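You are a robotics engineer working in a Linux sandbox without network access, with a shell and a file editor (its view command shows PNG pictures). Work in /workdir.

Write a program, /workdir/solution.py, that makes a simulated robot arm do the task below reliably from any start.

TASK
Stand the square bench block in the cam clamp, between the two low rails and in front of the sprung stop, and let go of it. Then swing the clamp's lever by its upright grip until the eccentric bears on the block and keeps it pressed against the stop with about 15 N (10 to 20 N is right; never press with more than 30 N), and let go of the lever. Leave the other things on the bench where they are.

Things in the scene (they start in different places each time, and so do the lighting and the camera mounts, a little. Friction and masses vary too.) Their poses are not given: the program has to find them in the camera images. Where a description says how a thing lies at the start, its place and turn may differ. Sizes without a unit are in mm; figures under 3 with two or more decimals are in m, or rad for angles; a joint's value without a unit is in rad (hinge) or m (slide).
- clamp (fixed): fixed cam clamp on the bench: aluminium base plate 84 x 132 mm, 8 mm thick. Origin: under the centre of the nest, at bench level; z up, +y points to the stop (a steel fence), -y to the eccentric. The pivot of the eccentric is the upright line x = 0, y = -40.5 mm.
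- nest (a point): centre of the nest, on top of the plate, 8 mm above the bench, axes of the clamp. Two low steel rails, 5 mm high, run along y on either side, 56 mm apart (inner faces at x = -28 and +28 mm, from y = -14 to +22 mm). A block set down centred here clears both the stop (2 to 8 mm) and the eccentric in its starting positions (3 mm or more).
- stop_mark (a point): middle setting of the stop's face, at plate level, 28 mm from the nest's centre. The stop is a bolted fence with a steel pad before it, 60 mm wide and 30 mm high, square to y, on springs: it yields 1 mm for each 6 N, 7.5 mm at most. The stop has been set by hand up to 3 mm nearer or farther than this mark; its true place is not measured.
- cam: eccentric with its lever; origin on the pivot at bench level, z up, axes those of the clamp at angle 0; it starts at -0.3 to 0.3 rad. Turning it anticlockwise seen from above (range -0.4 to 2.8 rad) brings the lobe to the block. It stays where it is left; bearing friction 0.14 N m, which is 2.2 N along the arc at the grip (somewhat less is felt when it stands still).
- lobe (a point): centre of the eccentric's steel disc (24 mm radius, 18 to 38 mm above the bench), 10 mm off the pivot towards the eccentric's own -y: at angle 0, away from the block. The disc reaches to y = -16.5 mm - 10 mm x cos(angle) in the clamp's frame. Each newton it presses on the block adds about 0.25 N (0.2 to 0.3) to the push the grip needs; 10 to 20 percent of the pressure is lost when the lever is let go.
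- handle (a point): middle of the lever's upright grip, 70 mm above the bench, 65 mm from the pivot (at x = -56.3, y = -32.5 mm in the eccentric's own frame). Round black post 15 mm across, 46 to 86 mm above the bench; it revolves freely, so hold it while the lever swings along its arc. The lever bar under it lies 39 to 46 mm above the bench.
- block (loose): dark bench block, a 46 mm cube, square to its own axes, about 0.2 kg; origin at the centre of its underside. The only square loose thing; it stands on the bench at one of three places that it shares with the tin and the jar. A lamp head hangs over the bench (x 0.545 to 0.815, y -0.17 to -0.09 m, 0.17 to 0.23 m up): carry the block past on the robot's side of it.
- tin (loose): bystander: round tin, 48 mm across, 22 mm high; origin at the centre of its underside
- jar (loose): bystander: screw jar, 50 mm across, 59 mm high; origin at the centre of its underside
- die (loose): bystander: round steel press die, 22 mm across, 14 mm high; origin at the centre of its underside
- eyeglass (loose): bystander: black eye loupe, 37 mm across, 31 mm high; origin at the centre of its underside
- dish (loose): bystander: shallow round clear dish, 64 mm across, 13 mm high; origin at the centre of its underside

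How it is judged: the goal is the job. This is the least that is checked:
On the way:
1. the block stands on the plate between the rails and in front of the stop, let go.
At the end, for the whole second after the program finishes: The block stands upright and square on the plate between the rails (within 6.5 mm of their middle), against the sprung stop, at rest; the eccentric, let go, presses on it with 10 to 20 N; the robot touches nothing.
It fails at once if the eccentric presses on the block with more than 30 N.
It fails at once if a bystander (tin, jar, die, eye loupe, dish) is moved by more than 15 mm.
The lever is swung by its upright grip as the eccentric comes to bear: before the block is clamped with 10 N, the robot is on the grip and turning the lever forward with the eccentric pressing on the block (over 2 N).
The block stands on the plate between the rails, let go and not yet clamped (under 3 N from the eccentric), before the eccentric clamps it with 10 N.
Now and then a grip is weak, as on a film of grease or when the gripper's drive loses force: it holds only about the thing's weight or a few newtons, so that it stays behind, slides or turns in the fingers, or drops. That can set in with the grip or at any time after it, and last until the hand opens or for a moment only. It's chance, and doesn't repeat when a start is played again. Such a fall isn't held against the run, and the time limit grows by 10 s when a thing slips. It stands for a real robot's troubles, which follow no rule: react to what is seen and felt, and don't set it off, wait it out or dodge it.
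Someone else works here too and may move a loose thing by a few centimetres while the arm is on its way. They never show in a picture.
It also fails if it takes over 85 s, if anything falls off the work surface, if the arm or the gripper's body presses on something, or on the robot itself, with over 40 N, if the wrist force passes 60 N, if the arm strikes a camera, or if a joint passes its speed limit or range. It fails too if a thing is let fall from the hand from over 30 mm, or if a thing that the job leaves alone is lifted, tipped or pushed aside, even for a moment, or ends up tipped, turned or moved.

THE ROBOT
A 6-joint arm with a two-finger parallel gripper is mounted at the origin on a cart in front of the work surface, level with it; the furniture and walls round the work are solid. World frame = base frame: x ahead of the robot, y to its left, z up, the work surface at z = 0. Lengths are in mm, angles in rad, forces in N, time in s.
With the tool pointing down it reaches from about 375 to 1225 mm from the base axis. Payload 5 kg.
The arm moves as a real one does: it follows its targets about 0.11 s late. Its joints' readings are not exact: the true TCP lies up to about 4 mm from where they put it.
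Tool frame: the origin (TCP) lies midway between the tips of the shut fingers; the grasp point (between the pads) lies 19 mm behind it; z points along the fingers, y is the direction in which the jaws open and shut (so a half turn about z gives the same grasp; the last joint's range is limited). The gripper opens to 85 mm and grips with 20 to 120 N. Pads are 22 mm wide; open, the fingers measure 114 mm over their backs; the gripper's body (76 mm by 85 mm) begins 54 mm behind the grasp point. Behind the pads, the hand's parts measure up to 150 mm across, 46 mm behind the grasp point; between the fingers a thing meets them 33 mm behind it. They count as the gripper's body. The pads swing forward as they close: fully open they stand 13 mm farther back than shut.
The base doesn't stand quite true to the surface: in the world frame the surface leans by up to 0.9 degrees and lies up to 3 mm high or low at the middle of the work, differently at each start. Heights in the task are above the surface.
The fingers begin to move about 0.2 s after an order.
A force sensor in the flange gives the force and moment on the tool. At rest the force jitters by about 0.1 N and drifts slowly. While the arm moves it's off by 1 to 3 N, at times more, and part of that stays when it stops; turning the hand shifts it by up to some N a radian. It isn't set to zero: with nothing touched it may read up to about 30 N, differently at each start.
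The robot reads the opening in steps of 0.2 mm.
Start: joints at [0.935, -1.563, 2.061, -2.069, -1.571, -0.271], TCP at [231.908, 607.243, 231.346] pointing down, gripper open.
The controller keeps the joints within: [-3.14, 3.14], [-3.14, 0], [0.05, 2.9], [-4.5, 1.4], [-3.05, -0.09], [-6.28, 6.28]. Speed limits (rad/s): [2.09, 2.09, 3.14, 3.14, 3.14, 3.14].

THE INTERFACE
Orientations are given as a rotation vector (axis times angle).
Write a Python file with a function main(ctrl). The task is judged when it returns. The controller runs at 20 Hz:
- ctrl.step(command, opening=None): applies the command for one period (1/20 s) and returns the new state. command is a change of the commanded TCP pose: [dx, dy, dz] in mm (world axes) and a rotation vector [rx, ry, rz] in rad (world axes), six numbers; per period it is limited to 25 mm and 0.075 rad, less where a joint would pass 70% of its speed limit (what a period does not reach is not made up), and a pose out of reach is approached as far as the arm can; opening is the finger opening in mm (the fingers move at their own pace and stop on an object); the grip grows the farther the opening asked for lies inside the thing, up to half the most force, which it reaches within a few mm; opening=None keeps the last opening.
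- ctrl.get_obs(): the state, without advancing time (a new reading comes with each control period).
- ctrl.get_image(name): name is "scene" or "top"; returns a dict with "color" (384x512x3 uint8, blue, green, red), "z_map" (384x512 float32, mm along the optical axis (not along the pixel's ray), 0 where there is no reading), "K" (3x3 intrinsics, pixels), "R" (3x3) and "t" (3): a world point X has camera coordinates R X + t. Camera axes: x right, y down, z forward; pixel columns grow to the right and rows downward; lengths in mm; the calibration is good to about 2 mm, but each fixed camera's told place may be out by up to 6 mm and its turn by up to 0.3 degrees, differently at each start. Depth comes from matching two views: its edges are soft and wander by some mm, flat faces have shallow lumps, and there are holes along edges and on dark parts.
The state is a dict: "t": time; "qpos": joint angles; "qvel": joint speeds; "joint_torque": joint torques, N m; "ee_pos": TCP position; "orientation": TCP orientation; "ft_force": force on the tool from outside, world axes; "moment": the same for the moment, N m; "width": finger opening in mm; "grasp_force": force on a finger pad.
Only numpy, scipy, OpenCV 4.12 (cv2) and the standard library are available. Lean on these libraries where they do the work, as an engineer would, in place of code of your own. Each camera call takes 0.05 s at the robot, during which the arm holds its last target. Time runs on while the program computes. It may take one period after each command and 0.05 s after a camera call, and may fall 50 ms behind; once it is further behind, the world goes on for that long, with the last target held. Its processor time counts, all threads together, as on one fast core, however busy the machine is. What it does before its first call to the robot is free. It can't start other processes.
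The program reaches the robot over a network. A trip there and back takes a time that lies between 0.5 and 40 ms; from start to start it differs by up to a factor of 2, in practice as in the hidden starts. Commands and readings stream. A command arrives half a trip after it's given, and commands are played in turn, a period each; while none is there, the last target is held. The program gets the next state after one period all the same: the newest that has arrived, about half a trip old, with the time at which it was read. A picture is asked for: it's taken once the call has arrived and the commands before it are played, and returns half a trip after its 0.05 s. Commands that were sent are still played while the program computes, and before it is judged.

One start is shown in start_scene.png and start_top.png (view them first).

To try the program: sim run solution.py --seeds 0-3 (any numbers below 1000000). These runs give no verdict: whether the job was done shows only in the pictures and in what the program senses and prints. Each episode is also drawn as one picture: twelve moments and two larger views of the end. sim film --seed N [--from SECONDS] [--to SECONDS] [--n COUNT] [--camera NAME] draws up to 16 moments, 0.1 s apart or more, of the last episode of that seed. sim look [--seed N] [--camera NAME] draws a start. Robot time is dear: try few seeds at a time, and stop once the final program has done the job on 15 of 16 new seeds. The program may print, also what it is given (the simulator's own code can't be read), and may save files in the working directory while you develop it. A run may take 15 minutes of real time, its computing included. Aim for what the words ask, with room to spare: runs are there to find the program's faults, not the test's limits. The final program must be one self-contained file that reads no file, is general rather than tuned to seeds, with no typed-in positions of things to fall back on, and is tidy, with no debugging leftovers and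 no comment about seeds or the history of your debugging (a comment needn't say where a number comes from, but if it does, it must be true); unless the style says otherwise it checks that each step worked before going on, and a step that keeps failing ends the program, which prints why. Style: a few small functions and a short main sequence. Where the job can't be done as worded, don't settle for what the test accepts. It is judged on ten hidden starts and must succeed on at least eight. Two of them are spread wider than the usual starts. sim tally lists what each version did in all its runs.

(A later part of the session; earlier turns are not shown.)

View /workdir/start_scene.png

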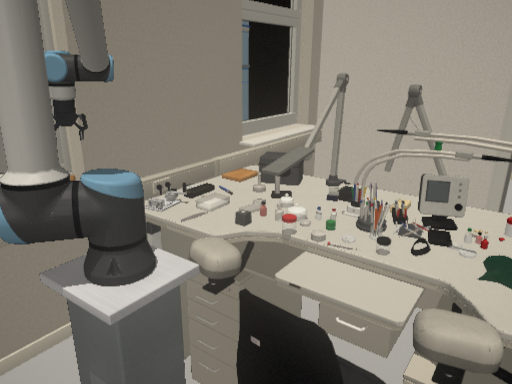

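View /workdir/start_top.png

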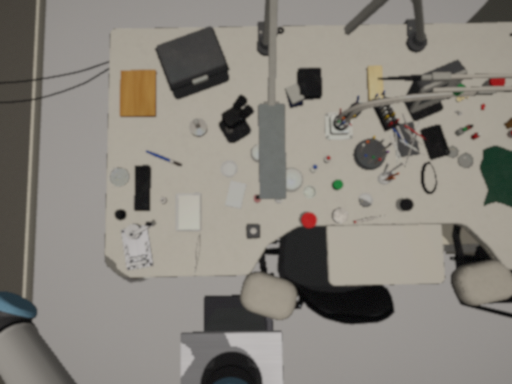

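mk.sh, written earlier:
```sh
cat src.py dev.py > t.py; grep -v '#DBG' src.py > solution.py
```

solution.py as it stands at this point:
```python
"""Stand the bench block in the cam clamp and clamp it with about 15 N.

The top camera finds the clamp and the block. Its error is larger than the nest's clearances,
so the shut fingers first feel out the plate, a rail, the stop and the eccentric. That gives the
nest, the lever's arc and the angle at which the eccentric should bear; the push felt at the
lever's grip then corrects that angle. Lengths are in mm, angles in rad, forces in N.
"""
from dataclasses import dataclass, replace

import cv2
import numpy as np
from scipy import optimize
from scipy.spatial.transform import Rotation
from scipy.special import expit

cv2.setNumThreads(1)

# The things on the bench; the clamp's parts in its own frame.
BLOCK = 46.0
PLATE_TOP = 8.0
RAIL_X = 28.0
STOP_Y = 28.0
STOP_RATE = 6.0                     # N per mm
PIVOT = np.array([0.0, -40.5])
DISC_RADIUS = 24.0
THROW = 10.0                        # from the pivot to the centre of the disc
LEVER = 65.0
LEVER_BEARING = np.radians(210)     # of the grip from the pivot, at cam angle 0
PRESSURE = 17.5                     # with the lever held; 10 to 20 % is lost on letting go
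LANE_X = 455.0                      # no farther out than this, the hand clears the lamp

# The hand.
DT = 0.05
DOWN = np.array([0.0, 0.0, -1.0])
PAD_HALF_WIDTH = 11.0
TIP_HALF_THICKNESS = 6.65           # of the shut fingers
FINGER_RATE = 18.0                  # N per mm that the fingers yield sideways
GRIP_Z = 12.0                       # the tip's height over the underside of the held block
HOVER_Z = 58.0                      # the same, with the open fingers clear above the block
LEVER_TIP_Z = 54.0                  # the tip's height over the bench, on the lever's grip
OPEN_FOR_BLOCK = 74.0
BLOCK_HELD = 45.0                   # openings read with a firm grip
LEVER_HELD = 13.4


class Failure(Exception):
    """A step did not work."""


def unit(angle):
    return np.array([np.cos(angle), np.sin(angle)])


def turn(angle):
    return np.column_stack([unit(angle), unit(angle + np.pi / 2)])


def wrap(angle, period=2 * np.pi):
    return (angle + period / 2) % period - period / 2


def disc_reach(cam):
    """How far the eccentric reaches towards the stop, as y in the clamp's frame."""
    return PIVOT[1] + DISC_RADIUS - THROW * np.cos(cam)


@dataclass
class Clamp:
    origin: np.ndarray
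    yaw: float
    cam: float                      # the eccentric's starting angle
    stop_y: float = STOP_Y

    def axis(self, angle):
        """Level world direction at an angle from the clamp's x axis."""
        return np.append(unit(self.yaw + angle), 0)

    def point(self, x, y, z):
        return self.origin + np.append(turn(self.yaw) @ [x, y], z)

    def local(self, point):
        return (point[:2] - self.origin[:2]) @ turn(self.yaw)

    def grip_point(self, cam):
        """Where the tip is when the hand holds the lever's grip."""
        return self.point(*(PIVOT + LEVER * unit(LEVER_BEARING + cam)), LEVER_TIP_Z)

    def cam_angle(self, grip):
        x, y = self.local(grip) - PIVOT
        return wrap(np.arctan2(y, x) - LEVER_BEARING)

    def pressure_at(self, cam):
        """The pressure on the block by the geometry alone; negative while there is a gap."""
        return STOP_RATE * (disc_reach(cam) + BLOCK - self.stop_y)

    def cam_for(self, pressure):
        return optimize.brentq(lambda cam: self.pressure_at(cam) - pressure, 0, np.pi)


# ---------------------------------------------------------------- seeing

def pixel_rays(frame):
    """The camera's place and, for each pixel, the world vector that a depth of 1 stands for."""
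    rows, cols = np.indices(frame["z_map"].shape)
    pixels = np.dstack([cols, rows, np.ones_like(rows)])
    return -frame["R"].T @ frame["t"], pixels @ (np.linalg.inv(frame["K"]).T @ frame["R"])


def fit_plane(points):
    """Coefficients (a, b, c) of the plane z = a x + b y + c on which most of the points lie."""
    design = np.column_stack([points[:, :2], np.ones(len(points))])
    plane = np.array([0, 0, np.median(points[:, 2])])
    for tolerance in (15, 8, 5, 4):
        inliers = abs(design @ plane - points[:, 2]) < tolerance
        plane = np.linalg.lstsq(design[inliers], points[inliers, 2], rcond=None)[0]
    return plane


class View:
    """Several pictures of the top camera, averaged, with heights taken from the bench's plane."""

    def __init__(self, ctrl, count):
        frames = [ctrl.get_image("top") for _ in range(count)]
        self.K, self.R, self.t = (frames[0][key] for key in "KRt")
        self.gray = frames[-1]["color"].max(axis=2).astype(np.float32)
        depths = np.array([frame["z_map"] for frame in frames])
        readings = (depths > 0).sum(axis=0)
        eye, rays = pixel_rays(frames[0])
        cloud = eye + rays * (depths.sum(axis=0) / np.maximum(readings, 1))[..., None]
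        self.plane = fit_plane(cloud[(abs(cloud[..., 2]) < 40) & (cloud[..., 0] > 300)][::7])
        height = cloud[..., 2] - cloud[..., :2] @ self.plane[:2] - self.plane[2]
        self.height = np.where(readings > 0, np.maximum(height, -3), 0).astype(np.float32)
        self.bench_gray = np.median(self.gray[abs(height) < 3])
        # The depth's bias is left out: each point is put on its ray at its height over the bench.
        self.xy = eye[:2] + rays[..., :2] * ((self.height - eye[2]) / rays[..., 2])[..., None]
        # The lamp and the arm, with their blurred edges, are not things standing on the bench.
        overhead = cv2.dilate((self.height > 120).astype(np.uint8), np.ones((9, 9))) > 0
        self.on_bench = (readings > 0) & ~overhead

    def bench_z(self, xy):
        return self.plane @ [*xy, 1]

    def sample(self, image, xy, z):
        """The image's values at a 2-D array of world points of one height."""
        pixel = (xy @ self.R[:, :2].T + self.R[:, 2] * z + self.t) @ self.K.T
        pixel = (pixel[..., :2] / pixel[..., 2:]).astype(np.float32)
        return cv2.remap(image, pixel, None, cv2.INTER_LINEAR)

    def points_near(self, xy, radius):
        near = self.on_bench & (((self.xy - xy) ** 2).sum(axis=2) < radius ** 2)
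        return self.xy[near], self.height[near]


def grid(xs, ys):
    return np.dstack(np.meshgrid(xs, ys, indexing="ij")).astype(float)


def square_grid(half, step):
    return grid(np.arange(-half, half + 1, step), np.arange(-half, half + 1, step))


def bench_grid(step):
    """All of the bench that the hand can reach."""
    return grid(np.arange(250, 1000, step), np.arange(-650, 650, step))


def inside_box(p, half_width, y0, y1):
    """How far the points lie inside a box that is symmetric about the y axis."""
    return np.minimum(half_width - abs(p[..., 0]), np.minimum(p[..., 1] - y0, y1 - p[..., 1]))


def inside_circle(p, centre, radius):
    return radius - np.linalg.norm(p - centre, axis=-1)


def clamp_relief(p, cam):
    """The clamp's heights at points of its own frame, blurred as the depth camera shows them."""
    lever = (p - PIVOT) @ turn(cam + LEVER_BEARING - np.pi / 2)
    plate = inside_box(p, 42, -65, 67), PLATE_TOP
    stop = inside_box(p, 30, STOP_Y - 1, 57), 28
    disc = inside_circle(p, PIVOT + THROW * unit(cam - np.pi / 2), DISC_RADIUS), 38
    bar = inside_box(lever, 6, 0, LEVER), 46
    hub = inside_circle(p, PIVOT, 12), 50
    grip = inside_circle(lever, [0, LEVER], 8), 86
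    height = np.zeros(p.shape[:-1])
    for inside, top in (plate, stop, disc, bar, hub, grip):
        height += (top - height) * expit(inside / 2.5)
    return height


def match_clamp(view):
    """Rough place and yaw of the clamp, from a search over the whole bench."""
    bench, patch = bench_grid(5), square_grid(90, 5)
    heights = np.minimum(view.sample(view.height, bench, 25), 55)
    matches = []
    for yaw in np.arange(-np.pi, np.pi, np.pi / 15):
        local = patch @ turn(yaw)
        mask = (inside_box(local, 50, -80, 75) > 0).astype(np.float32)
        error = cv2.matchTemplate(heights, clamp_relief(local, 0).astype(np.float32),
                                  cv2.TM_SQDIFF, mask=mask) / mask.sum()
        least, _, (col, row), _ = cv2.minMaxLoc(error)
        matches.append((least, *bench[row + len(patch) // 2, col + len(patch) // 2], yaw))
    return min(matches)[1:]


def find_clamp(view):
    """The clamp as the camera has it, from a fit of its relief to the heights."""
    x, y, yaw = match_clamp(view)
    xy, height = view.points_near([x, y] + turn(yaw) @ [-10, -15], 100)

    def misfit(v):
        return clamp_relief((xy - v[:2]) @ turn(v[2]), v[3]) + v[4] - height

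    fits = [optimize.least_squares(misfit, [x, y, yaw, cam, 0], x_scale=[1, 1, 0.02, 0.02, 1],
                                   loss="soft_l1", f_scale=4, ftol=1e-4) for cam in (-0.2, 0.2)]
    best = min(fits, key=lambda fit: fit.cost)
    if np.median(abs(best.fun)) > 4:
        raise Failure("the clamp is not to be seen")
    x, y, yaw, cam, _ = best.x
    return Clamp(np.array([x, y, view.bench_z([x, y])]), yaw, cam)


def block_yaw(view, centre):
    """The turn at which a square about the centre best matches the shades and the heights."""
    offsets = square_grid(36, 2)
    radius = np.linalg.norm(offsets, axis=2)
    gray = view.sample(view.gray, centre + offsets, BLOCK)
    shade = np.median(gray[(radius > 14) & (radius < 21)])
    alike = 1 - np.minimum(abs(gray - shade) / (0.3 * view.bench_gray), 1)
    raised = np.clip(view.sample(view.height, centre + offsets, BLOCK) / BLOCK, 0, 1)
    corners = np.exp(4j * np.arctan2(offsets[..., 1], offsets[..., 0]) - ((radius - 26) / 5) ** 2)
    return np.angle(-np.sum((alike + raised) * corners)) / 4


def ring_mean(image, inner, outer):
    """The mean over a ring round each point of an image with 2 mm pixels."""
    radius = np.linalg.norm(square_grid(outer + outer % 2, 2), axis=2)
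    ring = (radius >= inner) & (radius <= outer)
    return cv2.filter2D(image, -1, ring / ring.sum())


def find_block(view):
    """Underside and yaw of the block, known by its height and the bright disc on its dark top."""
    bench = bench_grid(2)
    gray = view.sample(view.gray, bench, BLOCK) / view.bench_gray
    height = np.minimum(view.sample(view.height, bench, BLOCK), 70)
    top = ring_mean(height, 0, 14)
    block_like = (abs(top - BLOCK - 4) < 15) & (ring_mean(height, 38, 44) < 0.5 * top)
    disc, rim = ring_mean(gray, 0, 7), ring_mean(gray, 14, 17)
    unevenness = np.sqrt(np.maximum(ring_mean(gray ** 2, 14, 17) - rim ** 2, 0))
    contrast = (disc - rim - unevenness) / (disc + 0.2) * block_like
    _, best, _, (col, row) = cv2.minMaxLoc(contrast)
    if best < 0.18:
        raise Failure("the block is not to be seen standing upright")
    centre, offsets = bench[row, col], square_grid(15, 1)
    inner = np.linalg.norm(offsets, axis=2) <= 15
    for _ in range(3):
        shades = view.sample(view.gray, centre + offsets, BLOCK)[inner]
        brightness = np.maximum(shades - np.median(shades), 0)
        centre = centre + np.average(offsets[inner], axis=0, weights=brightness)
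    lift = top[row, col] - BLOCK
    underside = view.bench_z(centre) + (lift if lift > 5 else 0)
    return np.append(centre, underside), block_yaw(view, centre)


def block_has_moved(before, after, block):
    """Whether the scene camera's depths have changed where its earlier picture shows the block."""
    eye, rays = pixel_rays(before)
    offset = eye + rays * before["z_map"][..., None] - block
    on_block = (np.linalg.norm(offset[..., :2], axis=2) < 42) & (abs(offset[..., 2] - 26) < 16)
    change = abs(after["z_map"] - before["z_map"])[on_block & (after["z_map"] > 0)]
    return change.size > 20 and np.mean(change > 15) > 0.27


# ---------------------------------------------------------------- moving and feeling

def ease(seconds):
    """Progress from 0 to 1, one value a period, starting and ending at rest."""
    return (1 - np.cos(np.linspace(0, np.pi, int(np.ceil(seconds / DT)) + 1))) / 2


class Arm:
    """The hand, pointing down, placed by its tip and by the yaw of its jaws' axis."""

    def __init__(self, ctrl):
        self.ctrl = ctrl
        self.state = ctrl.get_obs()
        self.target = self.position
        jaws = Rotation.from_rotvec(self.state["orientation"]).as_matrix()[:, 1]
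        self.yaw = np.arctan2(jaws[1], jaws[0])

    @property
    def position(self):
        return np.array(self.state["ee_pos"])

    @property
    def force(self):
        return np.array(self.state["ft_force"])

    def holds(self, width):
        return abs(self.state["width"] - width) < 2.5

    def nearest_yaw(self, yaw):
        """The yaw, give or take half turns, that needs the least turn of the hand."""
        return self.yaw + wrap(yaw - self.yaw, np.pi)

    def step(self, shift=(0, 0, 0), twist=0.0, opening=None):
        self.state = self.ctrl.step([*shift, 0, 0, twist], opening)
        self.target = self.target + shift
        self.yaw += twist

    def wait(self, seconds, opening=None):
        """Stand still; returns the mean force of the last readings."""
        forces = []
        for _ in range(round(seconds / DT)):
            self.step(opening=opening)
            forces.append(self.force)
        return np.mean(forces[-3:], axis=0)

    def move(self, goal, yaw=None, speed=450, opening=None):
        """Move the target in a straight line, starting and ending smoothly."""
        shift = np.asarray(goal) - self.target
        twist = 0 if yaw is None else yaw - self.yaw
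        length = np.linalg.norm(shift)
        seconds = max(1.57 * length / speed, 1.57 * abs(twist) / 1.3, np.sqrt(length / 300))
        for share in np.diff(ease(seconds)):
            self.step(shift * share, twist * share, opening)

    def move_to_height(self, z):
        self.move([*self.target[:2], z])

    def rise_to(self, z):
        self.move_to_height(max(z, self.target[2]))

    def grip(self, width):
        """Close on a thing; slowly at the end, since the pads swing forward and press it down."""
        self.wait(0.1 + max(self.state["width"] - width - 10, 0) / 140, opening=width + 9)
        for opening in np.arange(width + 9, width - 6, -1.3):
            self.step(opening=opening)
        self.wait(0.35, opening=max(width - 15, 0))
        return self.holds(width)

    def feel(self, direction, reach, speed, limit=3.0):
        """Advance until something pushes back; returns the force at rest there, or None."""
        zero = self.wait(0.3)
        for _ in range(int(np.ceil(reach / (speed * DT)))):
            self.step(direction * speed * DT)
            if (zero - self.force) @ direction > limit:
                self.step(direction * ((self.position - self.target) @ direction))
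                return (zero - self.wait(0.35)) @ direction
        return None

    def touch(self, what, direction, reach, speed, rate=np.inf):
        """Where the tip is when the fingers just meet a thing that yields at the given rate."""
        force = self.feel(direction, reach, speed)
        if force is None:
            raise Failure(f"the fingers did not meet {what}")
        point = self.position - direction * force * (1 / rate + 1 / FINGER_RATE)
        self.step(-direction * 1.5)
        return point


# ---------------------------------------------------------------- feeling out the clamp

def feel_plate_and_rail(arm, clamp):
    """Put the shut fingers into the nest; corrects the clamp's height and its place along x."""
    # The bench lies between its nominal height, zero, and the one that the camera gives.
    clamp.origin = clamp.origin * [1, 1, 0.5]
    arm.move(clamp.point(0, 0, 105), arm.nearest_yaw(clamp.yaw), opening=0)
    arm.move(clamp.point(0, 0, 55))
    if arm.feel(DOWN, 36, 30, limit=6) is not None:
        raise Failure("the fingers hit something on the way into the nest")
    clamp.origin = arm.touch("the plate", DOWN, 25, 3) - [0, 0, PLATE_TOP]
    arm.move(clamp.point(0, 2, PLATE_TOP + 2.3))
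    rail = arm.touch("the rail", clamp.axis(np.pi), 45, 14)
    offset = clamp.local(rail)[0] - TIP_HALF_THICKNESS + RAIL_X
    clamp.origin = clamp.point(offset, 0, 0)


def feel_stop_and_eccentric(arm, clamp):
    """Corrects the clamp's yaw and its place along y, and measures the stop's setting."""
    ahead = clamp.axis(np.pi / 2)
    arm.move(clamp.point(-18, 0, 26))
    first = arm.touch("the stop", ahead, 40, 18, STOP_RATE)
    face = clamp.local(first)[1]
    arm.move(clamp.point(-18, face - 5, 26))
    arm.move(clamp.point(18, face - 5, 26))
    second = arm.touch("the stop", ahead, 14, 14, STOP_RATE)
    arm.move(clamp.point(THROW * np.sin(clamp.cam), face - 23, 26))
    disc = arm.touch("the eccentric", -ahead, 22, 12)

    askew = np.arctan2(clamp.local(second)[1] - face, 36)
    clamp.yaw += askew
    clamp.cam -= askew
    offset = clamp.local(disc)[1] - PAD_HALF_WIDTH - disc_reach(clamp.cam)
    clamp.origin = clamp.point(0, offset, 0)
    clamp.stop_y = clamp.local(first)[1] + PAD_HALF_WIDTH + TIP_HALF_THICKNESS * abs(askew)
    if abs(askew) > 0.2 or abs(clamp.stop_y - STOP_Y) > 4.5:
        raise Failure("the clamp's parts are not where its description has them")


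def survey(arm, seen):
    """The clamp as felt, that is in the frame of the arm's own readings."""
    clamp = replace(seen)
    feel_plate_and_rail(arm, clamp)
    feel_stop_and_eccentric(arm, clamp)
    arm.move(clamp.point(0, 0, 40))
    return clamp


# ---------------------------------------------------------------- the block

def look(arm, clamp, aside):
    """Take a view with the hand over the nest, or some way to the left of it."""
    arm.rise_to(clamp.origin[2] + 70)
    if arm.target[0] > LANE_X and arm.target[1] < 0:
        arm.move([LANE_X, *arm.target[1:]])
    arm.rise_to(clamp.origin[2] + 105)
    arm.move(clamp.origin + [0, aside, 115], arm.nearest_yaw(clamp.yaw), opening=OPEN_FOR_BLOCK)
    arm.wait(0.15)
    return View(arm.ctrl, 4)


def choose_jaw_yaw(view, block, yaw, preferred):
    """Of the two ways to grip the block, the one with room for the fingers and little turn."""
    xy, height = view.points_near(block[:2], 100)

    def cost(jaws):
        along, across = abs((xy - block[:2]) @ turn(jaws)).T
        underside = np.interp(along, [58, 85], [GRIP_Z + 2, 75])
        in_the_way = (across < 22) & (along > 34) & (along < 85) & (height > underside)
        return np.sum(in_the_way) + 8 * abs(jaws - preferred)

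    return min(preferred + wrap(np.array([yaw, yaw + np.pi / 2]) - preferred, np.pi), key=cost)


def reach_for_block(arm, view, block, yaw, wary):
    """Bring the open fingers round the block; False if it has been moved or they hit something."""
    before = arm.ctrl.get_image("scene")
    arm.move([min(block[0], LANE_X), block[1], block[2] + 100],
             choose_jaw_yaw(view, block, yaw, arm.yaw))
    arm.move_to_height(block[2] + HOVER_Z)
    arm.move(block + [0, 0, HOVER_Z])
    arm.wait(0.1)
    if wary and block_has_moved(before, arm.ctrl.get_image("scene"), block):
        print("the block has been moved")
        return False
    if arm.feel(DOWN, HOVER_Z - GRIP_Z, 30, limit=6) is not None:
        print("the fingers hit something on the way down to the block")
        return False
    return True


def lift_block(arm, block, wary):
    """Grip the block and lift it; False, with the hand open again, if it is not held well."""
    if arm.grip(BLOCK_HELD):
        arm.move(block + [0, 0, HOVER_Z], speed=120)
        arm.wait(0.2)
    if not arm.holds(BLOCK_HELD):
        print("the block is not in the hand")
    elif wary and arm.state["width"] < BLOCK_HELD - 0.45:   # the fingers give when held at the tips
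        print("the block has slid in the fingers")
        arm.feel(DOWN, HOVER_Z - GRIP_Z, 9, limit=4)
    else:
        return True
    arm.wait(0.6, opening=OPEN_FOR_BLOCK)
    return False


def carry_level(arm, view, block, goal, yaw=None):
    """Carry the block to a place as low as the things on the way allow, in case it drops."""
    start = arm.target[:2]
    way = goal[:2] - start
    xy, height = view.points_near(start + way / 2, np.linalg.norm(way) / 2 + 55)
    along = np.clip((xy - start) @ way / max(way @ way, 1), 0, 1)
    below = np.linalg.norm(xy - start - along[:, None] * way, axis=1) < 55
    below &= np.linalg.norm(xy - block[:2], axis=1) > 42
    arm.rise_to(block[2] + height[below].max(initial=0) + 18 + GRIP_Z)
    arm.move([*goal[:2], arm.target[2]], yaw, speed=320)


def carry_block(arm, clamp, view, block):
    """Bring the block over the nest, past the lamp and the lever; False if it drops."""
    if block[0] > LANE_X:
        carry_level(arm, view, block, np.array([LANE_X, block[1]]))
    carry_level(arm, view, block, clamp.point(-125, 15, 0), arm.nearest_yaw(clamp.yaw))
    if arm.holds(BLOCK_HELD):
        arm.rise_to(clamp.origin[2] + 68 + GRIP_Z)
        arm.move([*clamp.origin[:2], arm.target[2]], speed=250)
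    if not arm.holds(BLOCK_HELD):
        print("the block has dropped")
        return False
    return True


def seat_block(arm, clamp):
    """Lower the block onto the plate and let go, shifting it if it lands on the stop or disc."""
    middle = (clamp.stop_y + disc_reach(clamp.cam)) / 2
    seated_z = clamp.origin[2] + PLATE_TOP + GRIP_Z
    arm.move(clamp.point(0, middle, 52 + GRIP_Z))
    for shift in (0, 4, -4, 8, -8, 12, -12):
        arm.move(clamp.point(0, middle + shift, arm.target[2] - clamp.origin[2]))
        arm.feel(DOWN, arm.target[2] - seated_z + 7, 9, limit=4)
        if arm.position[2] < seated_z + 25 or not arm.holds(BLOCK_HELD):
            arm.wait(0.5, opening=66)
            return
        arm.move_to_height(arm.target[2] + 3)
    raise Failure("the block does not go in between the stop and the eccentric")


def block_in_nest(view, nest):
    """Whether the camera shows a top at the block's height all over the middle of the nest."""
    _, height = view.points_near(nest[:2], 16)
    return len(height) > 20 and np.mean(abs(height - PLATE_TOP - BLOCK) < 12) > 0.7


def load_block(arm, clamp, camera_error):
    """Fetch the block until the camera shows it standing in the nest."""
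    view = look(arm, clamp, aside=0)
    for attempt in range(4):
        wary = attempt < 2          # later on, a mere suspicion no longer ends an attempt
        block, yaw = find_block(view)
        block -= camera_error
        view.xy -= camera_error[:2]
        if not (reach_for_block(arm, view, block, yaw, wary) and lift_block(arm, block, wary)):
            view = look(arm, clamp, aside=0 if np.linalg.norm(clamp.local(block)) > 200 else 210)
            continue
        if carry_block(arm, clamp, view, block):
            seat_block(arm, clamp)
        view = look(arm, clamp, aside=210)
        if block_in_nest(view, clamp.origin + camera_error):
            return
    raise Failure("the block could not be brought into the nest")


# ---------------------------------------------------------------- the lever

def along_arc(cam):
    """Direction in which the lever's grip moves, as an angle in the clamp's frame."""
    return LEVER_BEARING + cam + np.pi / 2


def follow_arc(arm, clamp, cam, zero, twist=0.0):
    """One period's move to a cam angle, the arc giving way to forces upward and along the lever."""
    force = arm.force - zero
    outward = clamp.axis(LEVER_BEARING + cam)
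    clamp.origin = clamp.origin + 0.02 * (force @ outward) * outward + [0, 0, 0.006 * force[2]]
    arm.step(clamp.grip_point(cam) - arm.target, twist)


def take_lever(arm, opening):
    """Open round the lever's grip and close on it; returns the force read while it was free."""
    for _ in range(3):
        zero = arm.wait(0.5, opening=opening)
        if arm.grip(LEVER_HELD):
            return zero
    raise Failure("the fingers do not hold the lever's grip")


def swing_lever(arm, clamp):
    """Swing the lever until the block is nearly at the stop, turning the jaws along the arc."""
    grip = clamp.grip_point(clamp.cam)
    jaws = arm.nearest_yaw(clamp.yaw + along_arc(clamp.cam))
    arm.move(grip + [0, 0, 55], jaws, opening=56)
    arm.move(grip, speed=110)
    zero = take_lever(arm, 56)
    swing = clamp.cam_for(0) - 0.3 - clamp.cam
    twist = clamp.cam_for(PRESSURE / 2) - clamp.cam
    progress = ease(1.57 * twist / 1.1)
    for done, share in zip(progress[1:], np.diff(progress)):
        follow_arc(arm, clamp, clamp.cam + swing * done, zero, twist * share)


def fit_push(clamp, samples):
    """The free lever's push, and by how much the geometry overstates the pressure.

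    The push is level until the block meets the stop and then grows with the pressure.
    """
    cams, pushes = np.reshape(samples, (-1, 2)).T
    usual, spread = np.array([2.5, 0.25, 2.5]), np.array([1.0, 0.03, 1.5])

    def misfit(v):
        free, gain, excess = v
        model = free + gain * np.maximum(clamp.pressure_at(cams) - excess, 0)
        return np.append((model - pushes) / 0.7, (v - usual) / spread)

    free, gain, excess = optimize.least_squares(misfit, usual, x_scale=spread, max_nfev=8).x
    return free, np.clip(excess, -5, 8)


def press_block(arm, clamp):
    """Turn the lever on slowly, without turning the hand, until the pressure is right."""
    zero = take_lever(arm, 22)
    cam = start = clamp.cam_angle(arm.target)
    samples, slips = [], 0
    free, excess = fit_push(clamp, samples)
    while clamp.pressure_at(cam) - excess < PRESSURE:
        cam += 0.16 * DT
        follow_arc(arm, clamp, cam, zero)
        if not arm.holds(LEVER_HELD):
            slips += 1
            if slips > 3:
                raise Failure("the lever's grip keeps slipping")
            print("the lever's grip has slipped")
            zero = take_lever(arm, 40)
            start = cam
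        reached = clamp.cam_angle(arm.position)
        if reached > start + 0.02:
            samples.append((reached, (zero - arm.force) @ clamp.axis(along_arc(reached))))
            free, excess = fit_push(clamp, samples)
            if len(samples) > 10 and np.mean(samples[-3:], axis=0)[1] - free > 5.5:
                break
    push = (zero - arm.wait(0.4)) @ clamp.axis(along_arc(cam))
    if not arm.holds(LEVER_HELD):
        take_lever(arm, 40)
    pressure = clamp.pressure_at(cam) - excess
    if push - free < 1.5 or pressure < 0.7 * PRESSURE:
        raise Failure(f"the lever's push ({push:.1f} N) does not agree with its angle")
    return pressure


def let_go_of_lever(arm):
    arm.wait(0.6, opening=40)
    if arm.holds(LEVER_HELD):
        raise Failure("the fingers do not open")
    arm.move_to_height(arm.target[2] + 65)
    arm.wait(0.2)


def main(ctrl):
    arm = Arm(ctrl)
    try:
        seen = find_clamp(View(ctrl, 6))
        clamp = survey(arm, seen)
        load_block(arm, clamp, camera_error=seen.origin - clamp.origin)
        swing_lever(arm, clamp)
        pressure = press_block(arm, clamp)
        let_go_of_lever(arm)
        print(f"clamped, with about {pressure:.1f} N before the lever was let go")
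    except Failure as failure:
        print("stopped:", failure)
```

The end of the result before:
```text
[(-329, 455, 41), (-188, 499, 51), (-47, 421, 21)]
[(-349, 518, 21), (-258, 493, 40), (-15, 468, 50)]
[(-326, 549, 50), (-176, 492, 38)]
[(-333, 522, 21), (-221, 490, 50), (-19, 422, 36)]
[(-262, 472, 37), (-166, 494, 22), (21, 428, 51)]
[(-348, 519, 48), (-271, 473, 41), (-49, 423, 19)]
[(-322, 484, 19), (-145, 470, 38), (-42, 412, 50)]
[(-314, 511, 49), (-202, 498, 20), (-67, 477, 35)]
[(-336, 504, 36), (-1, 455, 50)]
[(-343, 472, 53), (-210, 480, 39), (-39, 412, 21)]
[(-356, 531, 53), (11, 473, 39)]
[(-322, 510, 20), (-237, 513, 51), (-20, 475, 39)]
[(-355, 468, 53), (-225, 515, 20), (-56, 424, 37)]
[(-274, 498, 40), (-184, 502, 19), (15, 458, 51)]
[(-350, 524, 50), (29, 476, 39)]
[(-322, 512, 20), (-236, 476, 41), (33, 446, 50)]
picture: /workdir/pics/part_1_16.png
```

```bash
cd /workdir; python3 - <<'E'
s=open('src.py').read()
def rep(a,b):
    global s
    assert s.count(a)==1,a
    s=s.replace(a,b)
rep('PRESSURE = 17.5 ','PRESSURE = 18.0 ')
rep('''    carry_level(arm, view, block, clamp.point(-125, 15, 0), arm.nearest_yaw(clamp.yaw))
''','''    beside_clamp = clamp.point(-125, 15, 0)
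    beside_clamp[0] = max(beside_clamp[0], INNER_REACH)
    carry_level(arm, view, block, beside_clamp, arm.nearest_yaw(clamp.yaw))
''')
rep('''PAD_HALF_WIDTH = 11.0
''','''INNER_REACH = 375.0
PAD_HALF_WIDTH = 11.0
''')
rep('''    arm.rise_to(clamp.origin[2] + 70)
    if arm.target[0] > LANE_X and arm.target[1] < 0:
''','''    if arm.target[0] > LANE_X and not clamp.is_near(arm.target):
        arm.rise_to(clamp.origin[2] + 68)           # out from under the lamp before going higher
''')
rep("aside=0 if np.linalg.norm(clamp.local(block)) > 200 else 210","aside=ASIDE if clamp.is_near(block) else 0")
rep("aside=210","aside=ASIDE")
rep('''clears the lamp
''','''clears the lamp
ASIDE = 210.0                       # this far left of the nest, the arm does not hide it
''')
rep('''    def grip_point(''','''    def is_near(self, point):
        return np.linalg.norm(self.local(point)) < 150

    def grip_point(''')
rep("free, gain, excess = optimize","free, _, excess = optimize"); rep("FIT=[free,gain,excess]","FIT=[free,_,excess]")
rep('''    def feel(self, direction, reach, speed, limit=3.0):
        """Advance until something pushes back; returns the force at rest there, or None."""''','''    def feel(self, direction, reach, speed, limit=3.0):
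        """Advance until something pushes back; returns the force at rest there, or None.

        The arm lags, so on contact the target is taken back to where the tip has got to.
        """''')
rep('''            if len(samples) > 10 and np.mean(samples[-3:], axis=0)[1] - free > 5.5:
                break''','''            if len(samples) > 10 and np.mean(samples[-3:], axis=0)[1] - free > 5.5:
                break               # any more push could mean 30 N, whatever the angle says''')
open('src.py','w').write(s)
E
sh mk.sh; sed -n '/^# -* the block/,$p' solution.py; awk 'length>100' solution.py; grep -n -e mark -e DBG -e global solution.py; sim run solution.py --seeds 100-107
```

```text
# ---------------------------------------------------------------- the block

def look(arm, clamp, aside):
    """Take a view with the hand over the nest, or some way to the left of it."""
    if arm.target[0] > LANE_X and not clamp.is_near(arm.target):
        arm.rise_to(clamp.origin[2] + 68)           # out from under the lamp before going higher
        arm.move([LANE_X, *arm.target[1:]])
    arm.rise_to(clamp.origin[2] + 105)
    arm.move(clamp.origin + [0, aside, 115], arm.nearest_yaw(clamp.yaw), opening=OPEN_FOR_BLOCK)
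    arm.wait(0.15)
    return View(arm.ctrl, 4)


def choose_jaw_yaw(view, block, yaw, preferred):
    """Of the two ways to grip the block, the one with room for the fingers and little turn."""
    xy, height = view.points_near(block[:2], 100)

    def cost(jaws):
        along, across = abs((xy - block[:2]) @ turn(jaws)).T
        underside = np.interp(along, [58, 85], [GRIP_Z + 2, 75])
        in_the_way = (across < 22) & (along > 34) & (along < 85) & (height > underside)
        return np.sum(in_the_way) + 8 * abs(jaws - preferred)

    return min(preferred + wrap(np.array([yaw, yaw + np.pi / 2]) - preferred, np.pi), key=cost)


def reach_for_block(arm, view, block, yaw, wary):
    """Bring the open fingers round the block; False if it has been moved or they hit something."""
    before = arm.ctrl.get_image("scene")
    arm.move([min(block[0], LANE_X), block[1], block[2] + 100],
             choose_jaw_yaw(view, block, yaw, arm.yaw))
    arm.move_to_height(block[2] + HOVER_Z)
    arm.move(block + [0, 0, HOVER_Z])
    arm.wait(0.1)
    if wary and block_has_moved(before, arm.ctrl.get_image("scene"), block):
        print("the block has been moved")
        return False
    if arm.feel(DOWN, HOVER_Z - GRIP_Z, 30, limit=6) is not None:
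        print("the fingers hit something on the way down to the block")
        return False
    return True


def lift_block(arm, block, wary):
    """Grip the block and lift it; False, with the hand open again, if it is not held well."""
    if arm.grip(BLOCK_HELD):
        arm.move(block + [0, 0, HOVER_Z], speed=120)
        arm.wait(0.2)
    if not arm.holds(BLOCK_HELD):
        print("the block is not in the hand")
    elif wary and arm.state["width"] < BLOCK_HELD - 0.45:   # the fingers give when held at the tips
        print("the block has slid in the fingers")
        arm.feel(DOWN, HOVER_Z - GRIP_Z, 9, limit=4)
    else:
        return True
    arm.wait(0.6, opening=OPEN_FOR_BLOCK)
    return False


def carry_level(arm, view, block, goal, yaw=None):
    """Carry the block to a place as low as the things on the way allow, in case it drops."""
    start = arm.target[:2]
    way = goal[:2] - start
    xy, height = view.points_near(start + way / 2, np.linalg.norm(way) / 2 + 55)
    along = np.clip((xy - start) @ way / max(way @ way, 1), 0, 1)
    below = np.linalg.norm(xy - start - along[:, None] * way, axis=1) < 55
    below &= np.linalg.norm(xy - block[:2], axis=1) > 42
    arm.rise_to(block[2] + height[below].max(initial=0) + 18 + GRIP_Z)
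    arm.move([*goal[:2], arm.target[2]], yaw, speed=320)


def carry_block(arm, clamp, view, block):
    """Bring the block over the nest, past the lamp and the lever; False if it drops."""
    if block[0] > LANE_X:
        carry_level(arm, view, block, np.array([LANE_X, block[1]]))
    beside_clamp = clamp.point(-125, 15, 0)
    beside_clamp[0] = max(beside_clamp[0], INNER_REACH)
    carry_level(arm, view, block, beside_clamp, arm.nearest_yaw(clamp.yaw))
    if arm.holds(BLOCK_HELD):
        arm.rise_to(clamp.origin[2] + 68 + GRIP_Z)
        arm.move([*clamp.origin[:2], arm.target[2]], speed=250)
    if not arm.holds(BLOCK_HELD):
        print("the block has dropped")
        return False
    return True


def seat_block(arm, clamp):
    """Lower the block onto the plate and let go, shifting it if it lands on the stop or disc."""
    middle = (clamp.stop_y + disc_reach(clamp.cam)) / 2
    seated_z = clamp.origin[2] + PLATE_TOP + GRIP_Z
    arm.move(clamp.point(0, middle, 52 + GRIP_Z))
    for shift in (0, 4, -4, 8, -8, 12, -12):
        arm.move(clamp.point(0, middle + shift, arm.target[2] - clamp.origin[2]))
        arm.feel(DOWN, arm.target[2] - seated_z + 7, 9, limit=4)
        if arm.position[2] < seated_z + 25 or not arm.holds(BLOCK_HELD):
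            arm.wait(0.5, opening=66)
            return
        arm.move_to_height(arm.target[2] + 3)
    raise Failure("the block does not go in between the stop and the eccentric")


def block_in_nest(view, nest):
    """Whether the camera shows a top at the block's height all over the middle of the nest."""
    _, height = view.points_near(nest[:2], 16)
    return len(height) > 20 and np.mean(abs(height - PLATE_TOP - BLOCK) < 12) > 0.7


def load_block(arm, clamp, camera_error):
    """Fetch the block until the camera shows it standing in the nest."""
    view = look(arm, clamp, aside=0)
    for attempt in range(4):
        wary = attempt < 2          # later on, a mere suspicion no longer ends an attempt
        block, yaw = find_block(view)
        block -= camera_error
        view.xy -= camera_error[:2]
        if not (reach_for_block(arm, view, block, yaw, wary) and lift_block(arm, block, wary)):
            view = look(arm, clamp, aside=ASIDE if clamp.is_near(block) else 0)
            continue
        if carry_block(arm, clamp, view, block):
            seat_block(arm, clamp)
        view = look(arm, clamp, aside=ASIDE)
        if block_in_nest(view, clamp.origin + camera_error):
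            return
    raise Failure("the block could not be brought into the nest")


# ---------------------------------------------------------------- the lever

def along_arc(cam):
    """Direction in which the lever's grip moves, as an angle in the clamp's frame."""
    return LEVER_BEARING + cam + np.pi / 2


def follow_arc(arm, clamp, cam, zero, twist=0.0):
    """One period's move to a cam angle, the arc giving way to forces upward and along the lever."""
    force = arm.force - zero
    outward = clamp.axis(LEVER_BEARING + cam)
    clamp.origin = clamp.origin + 0.02 * (force @ outward) * outward + [0, 0, 0.006 * force[2]]
    arm.step(clamp.grip_point(cam) - arm.target, twist)


def take_lever(arm, opening):
    """Open round the lever's grip and close on it; returns the force read while it was free."""
    for _ in range(3):
        zero = arm.wait(0.5, opening=opening)
        if arm.grip(LEVER_HELD):
            return zero
    raise Failure("the fingers do not hold the lever's grip")


def swing_lever(arm, clamp):
    """Swing the lever until the block is nearly at the stop, turning the jaws along the arc."""
    grip = clamp.grip_point(clamp.cam)
    jaws = arm.nearest_yaw(clamp.yaw + along_arc(clamp.cam))
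    arm.move(grip + [0, 0, 55], jaws, opening=56)
    arm.move(grip, speed=110)
    zero = take_lever(arm, 56)
    swing = clamp.cam_for(0) - 0.3 - clamp.cam
    twist = clamp.cam_for(PRESSURE / 2) - clamp.cam
    progress = ease(1.57 * twist / 1.1)
    for done, share in zip(progress[1:], np.diff(progress)):
        follow_arc(arm, clamp, clamp.cam + swing * done, zero, twist * share)


def fit_push(clamp, samples):
    """The free lever's push, and by how much the geometry overstates the pressure.

    The push is level until the block meets the stop and then grows with the pressure.
    """
    cams, pushes = np.reshape(samples, (-1, 2)).T
    usual, spread = np.array([2.5, 0.25, 2.5]), np.array([1.0, 0.03, 1.5])

    def misfit(v):
        free, gain, excess = v
        model = free + gain * np.maximum(clamp.pressure_at(cams) - excess, 0)
        return np.append((model - pushes) / 0.7, (v - usual) / spread)

    free, _, excess = optimize.least_squares(misfit, usual, x_scale=spread, max_nfev=8).x
    return free, np.clip(excess, -5, 8)


def press_block(arm, clamp):
    """Turn the lever on slowly, without turning the hand, until the pressure is right."""
    zero = take_lever(arm, 22)
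    cam = start = clamp.cam_angle(arm.target)
    samples, slips = [], 0
    free, excess = fit_push(clamp, samples)
    while clamp.pressure_at(cam) - excess < PRESSURE:
        cam += 0.16 * DT
        follow_arc(arm, clamp, cam, zero)
        if not arm.holds(LEVER_HELD):
            slips += 1
            if slips > 3:
                raise Failure("the lever's grip keeps slipping")
            print("the lever's grip has slipped")
            zero = take_lever(arm, 40)
            start = cam
        reached = clamp.cam_angle(arm.position)
        if reached > start + 0.02:
            samples.append((reached, (zero - arm.force) @ clamp.axis(along_arc(reached))))
            free, excess = fit_push(clamp, samples)
            if len(samples) > 10 and np.mean(samples[-3:], axis=0)[1] - free > 5.5:
                break               # any more push could mean 30 N, whatever the angle says
    push = (zero - arm.wait(0.4)) @ clamp.axis(along_arc(cam))
    if not arm.holds(LEVER_HELD):
        take_lever(arm, 40)
    pressure = clamp.pressure_at(cam) - excess
    if push - free < 1.5 or pressure < 0.7 * PRESSURE:
        raise Failure(f"the lever's push ({push:.1f} N) does not agree with its angle")
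    return pressure


def let_go_of_lever(arm):
    arm.wait(0.6, opening=40)
    if arm.holds(LEVER_HELD):
        raise Failure("the fingers do not open")
    arm.move_to_height(arm.target[2] + 65)
    arm.wait(0.2)


def main(ctrl):
    arm = Arm(ctrl)
    try:
        seen = find_clamp(View(ctrl, 6))
        clamp = survey(arm, seen)
        load_block(arm, clamp, camera_error=seen.origin - clamp.origin)
        swing_lever(arm, clamp)
        pressure = press_block(arm, clamp)
        let_go_of_lever(arm)
        print(f"clamped, with about {pressure:.1f} N before the lever was let go")
    except Failure as failure:
        print("stopped:", failure)
seed 100: ran (51.99 s, 0.1 s of it while the program computed)
  peaks (forces smoothed over 0.04 s; joint_speed as a share of its limit): {'wrist_N': 25.46, 'joint_speed': 0.47}
  printed:
    clamped, with about 18.4 N before the lever was let go
seed 101: ran (52.12 s, 0.07 s of it while the program computed)
  peaks (forces smoothed over 0.04 s; joint_speed as a share of its limit): {'wrist_N': 26.82, 'joint_speed': 0.48}
  printed:
    clamped, with about 18.4 N before the lever was let go
seed 102: ran (57.73 s, 0.08 s of it while the program computed)
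  peaks (forces smoothed over 0.04 s; joint_speed as a share of its limit): {'wrist_N': 22.69, 'joint_speed': 0.49}; upsets: ['block was moved 26 mm at 20.7 s']
  printed:
    the block has been moved
    clamped, with about 18.1 N before the lever was let go
seed 103: ran (55.09 s, 0.1 s of it while the program computed)
  peaks (forces smoothed over 0.04 s; joint_speed as a share of its limit): {'wrist_N': 28.49, 'joint_speed': 0.48}; upsets: ['block was moved 18 mm at 20.0 s']
  printed:
    the block has been moved
    clamped, with about 18.5 N before the lever was let go
seed 104: ran (69.53 s)
  peaks (forces smoothed over 0.04 s; joint_speed as a share of its limit): {'wrist_N': 27.04, 'joint_speed': 0.48}
  printed:
    the block has slid in the fingers
    clamped, with about 18.3 N before the lever was let go
seed 105: ran (55.7 s, 0.05 s of it while the program computed)
  peaks (forces smoothed over 0.04 s; joint_speed as a share of its limit): {'wrist_N': 31.13, 'joint_speed': 0.61}; upsets: ['block was moved 29 mm at 19.3 s']
  printed:
    the block has been moved
    clamped, with about 18.1 N before the lever was let go
seed 106: ran (51.55 s, 0.08 s of it while the program computed)
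  peaks (forces smoothed over 0.04 s; joint_speed as a share of its limit): {'wrist_N': 29.29, 'joint_speed': 0.47}
  printed:
    clamped, with about 18.4 N before the lever was let go
seed 107: ran (49.54 s, 0.05 s of it while the program computed)
  peaks (forces smoothed over 0.04 s; joint_speed as a share of its limit): {'wrist_N': 28.68, 'joint_speed': 0.49}
  printed:
    clamped, with about 18.4 N before the lever was let go
seed 100 drawn, picture: /workdir/pics/film_47_100.png
seed 101 drawn, picture: /workdir/pics/film_47_101.png
seed 102 drawn, picture: /workdir/pics/film_47_102.png
seed 103 drawn, picture: /workdir/pics/film_47_103.png
seed 104 drawn, picture: /workdir/pics/film_47_104.png
seed 105 drawn, picture: /workdir/pics/film_47_105.png
seed 106 drawn, picture: /workdir/pics/film_47_106.png
seed 107 drawn, picture: /workdir/pics/film_47_107.png
8 run
```

```bash
cd /workdir; cat solution.py > chk.py; cat >> chk.py <<'E'

_main=main; _lg=let_go_of_lever; _pb=press_block; _S={}
def press_block(arm,clamp): _S['c']=clamp; _S['arm']=arm; return _pb(arm,clamp)
def let_go_of_lever(arm):
    c=_S['c']; a=c.cam_angle(arm.position); arm.wait(2.0,opening=40)
    d=c.axis(along_arc(a)); w=arm.state['width']; p=arm.target; j=np.append(unit(arm.yaw),0); j*=np.sign(j@d)
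    arm.move(p+j*8); f=arm.feel(j,10,4,1.2); q=arm.position-j*(w/2-7.5+f/18); print('cam held %.3f after %.3f'%(a,c.cam_angle(q))); arm.move(p); _lg(arm)
def main(ctrl):
    a=ctrl.get_image('top'); _main(ctrl); arm=_S['arm']; arm.move([260,600,230]); arm.wait(.3); b=ctrl.get_image('top')
    f=lambda im: cv2.resize(im['color'][150:285,90:390],None,fx=3,fy=3,interpolation=cv2.INTER_CUBIC)
    cv2.imwrite('data/chk_%d.png'%abs(a['t'][1]*100),np.hstack([f(a),f(b)]))
E
sim run chk.py --seeds 200-202 | grep -v drawn; python3 -c "
import cv2,glob,numpy as np
cv2.imwrite('a.png',np.vstack([cv2.imread(f) for f in glob.glob('data/chk_*')]))"
```

View /workdir/a.png

```text
seed 200: ran (59.36 s, 0.1 s of it while the program computed)
  peaks (forces smoothed over 0.04 s; joint_speed as a share of its limit): {'wrist_N': 25.11, 'joint_speed': 0.48}
  printed:
    cam held 1.774 after 1.764
    clamped, with about 18.3 N before the lever was let go
seed 201: ran (58.38 s, 0.1 s of it while the program computed)
  peaks (forces smoothed over 0.04 s; joint_speed as a share of its limit): {'wrist_N': 22.15, 'joint_speed': 0.5}
  printed:
    cam held 1.762 after 1.748
    clamped, with about 18.1 N before the lever was let go
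seed 202: ran (55.78 s, 0.08 s of it while the program computed)
  peaks (forces smoothed over 0.04 s; joint_speed as a share of its limit): {'wrist_N': 27.61, 'joint_speed': 0.47}
  printed:
    cam held 1.705 after 1.696
    clamped, with about 18.3 N before the lever was let go
3 run
```

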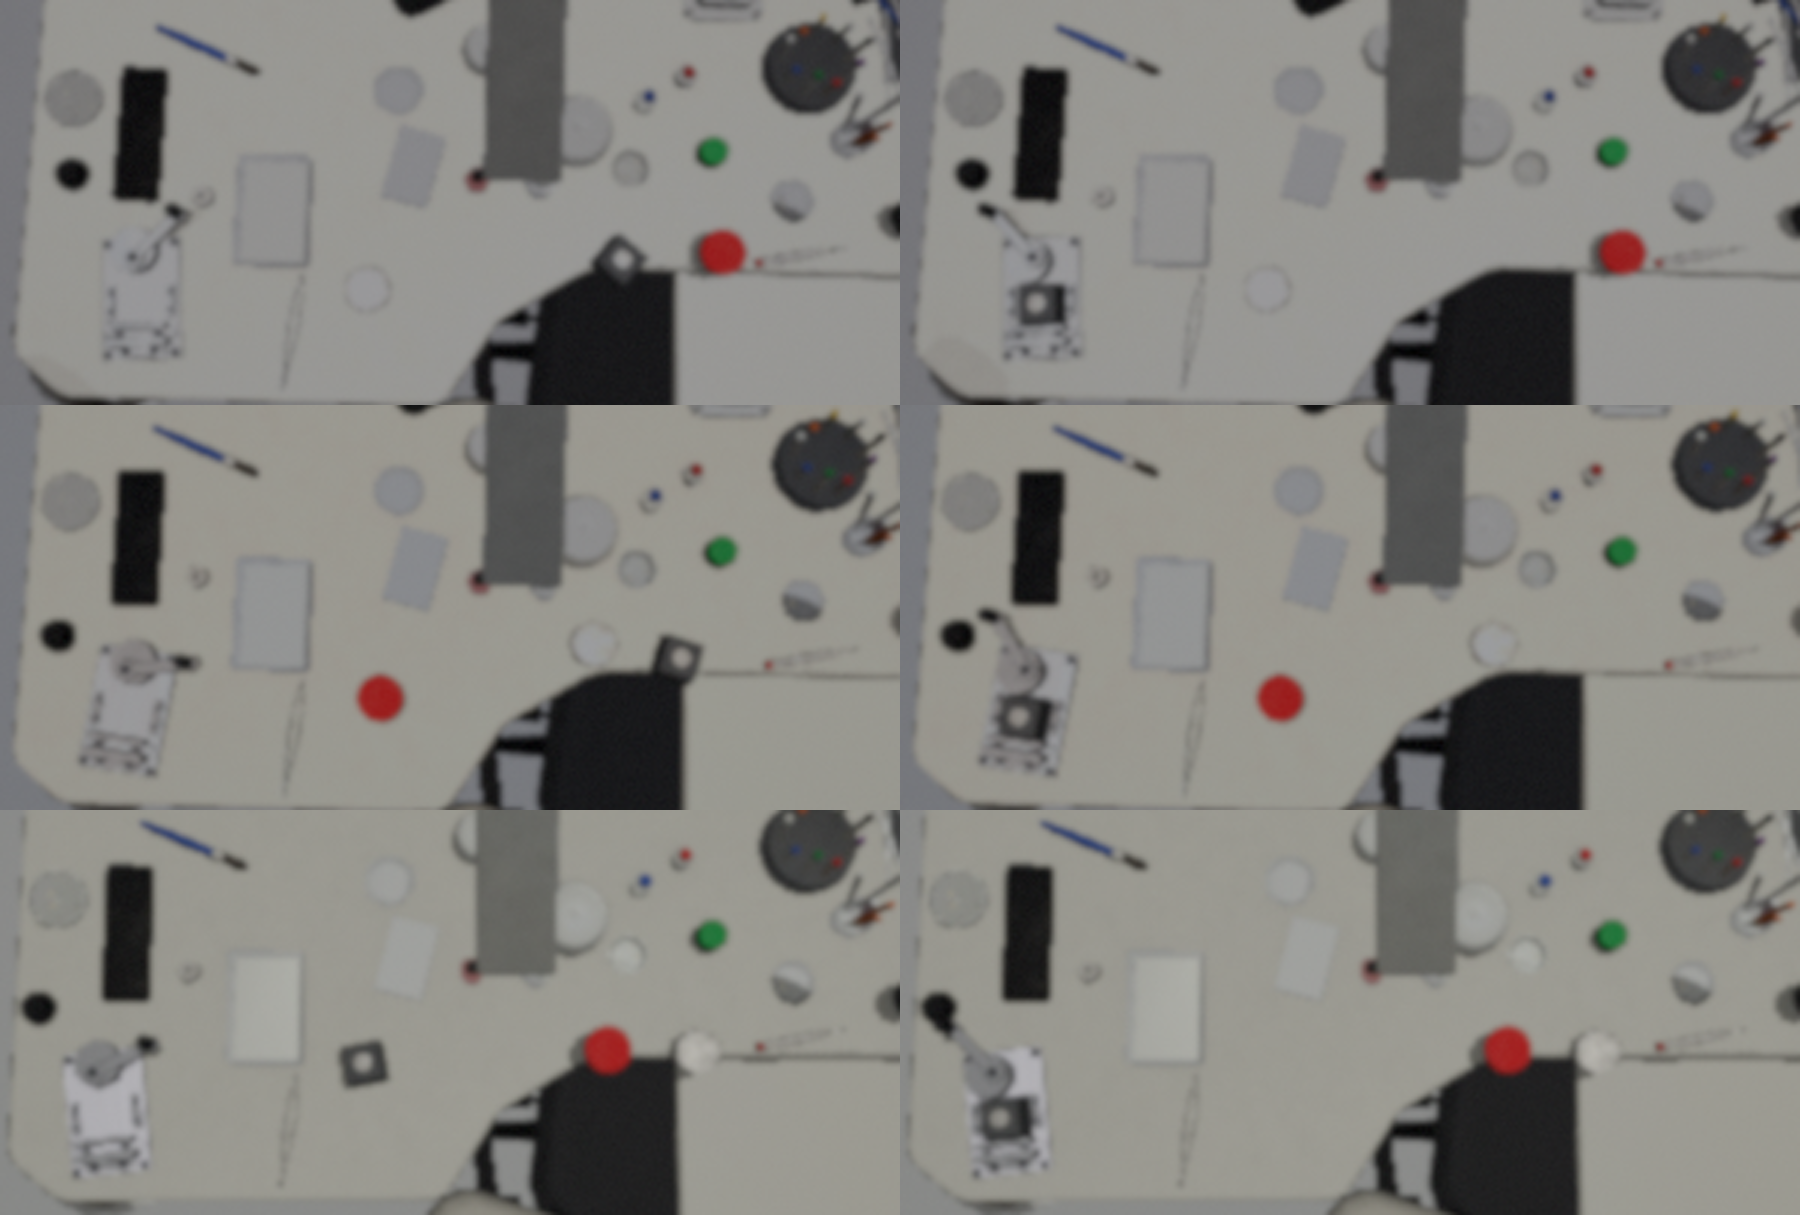

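```bash
cd /workdir; sim run solution.py --seeds 108-115 | grep -v -e drawn -e printed; sim tally | tail -15
```

```text
seed 108: ran (58.43 s, 0.13 s of it while the program computed)
  peaks (forces smoothed over 0.04 s; joint_speed as a share of its limit): {'wrist_N': 20.69, 'joint_speed': 0.49}; upsets: ['block was moved 27 mm at 19.8 s']
    the block has been moved
    clamped, with about 18.5 N before the lever was let go
seed 109: ran (37.79 s, 0.07 s of it while the program computed)
  peaks (forces smoothed over 0.04 s; joint_speed as a share of its limit): {'wrist_N': 24.7, 'joint_speed': 0.49}
    stopped: the block is not to be seen standing upright
seed 110: ran (53.72 s, 0.09 s of it while the program computed)
  peaks (forces smoothed over 0.04 s; joint_speed as a share of its limit): {'wrist_N': 21.29, 'joint_speed': 0.48}
    clamped, with about 18.4 N before the lever was let go
seed 111: stopped at 19.44 s: the arm or the gripper's body pressed on something with over 40 N (gripper body/arm wrist3 on loupe_stand_c0) (19.44 s, 0.09 s of it while the program computed)
  peaks (forces smoothed over 0.04 s; joint_speed as a share of its limit): {'wrist_N': 41.51, 'joint_speed': 0.48}
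seed 112: ran (53.15 s, 0.12 s of it while the program computed)
  peaks (forces smoothed over 0.04 s; joint_speed as a share of its limit): {'wrist_N': 23.17, 'joint_speed': 0.48}
    clamped, with about 18.3 N before the lever was let go
seed 113: ran (50.59 s, 0.2 s of it while the program computed)
  peaks (forces smoothed over 0.04 s; joint_speed as a share of its limit): {'wrist_N': 27.99, 'joint_speed': 0.48}
    clamped, with about 18.4 N before the lever was let go
seed 114: ran (49.04 s, 0.12 s of it while the program computed)
  peaks (forces smoothed over 0.04 s; joint_speed as a share of its limit): {'wrist_N': 24.91, 'joint_speed': 0.47}
    clamped, with about 18.4 N before the lever was let go
seed 115: ran (49.19 s, 0.09 s of it while the program computed)
  peaks (forces smoothed over 0.04 s; joint_speed as a share of its limit): {'wrist_N': 21.58, 'joint_speed': 0.43}
    clamped, with about 18.2 N before the lever was let go
8 run
version 1, cap.py: 4 runs, on seeds 0-3; peak wrist force 0 N, highest fall 0 mm, largest shift of a thing to be left alone 0 mm
version 2, cap.py: 12 runs, on seeds 4-15; peak wrist force 0 N, highest fall 0 mm, largest shift of a thing to be left alone 0 mm
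version 3, t.py: 2 runs, on seeds 0-1; peak wrist force 61 N, highest fall 0 mm, largest shift of a thing to be left alone 0 mm
version 4, t.py: 2 runs, on seeds 0-1; peak wrist force 24 N, highest fall 0 mm, largest shift of a thing to be left alone 0 mm
version 5, t.py: 3 runs, on seeds 0-2; peak wrist force 38 N, highest fall 0 mm, largest shift of a thing to be left alone 0 mm
version 6, t.py: 4 runs, on seeds 3-6; peak wrist force 28 N, highest fall 0 mm, largest shift of a thing to be left alone 0 mm
version 7, t.py: 8 runs, on seeds 4,7-13; peak wrist force 45 N, highest fall 18 mm, largest shift of a thing to be left alone 0 mm
version 8, t.py: 4 runs, on seeds 7,14-16; peak wrist force 26 N, highest fall 0 mm, largest shift of a thing to be left alone 0 mm
version 9, solution.py as it stands: 16 runs, on seeds 100-115; peak wrist force 42 N, highest fall 0 mm, largest shift of a thing to be left alone 0 mm
version 10, chk.py: 3 runs, on seeds 200-202; peak wrist force 28 N, highest fall 0 mm, largest shift of a thing to be left alone 0 mm
```

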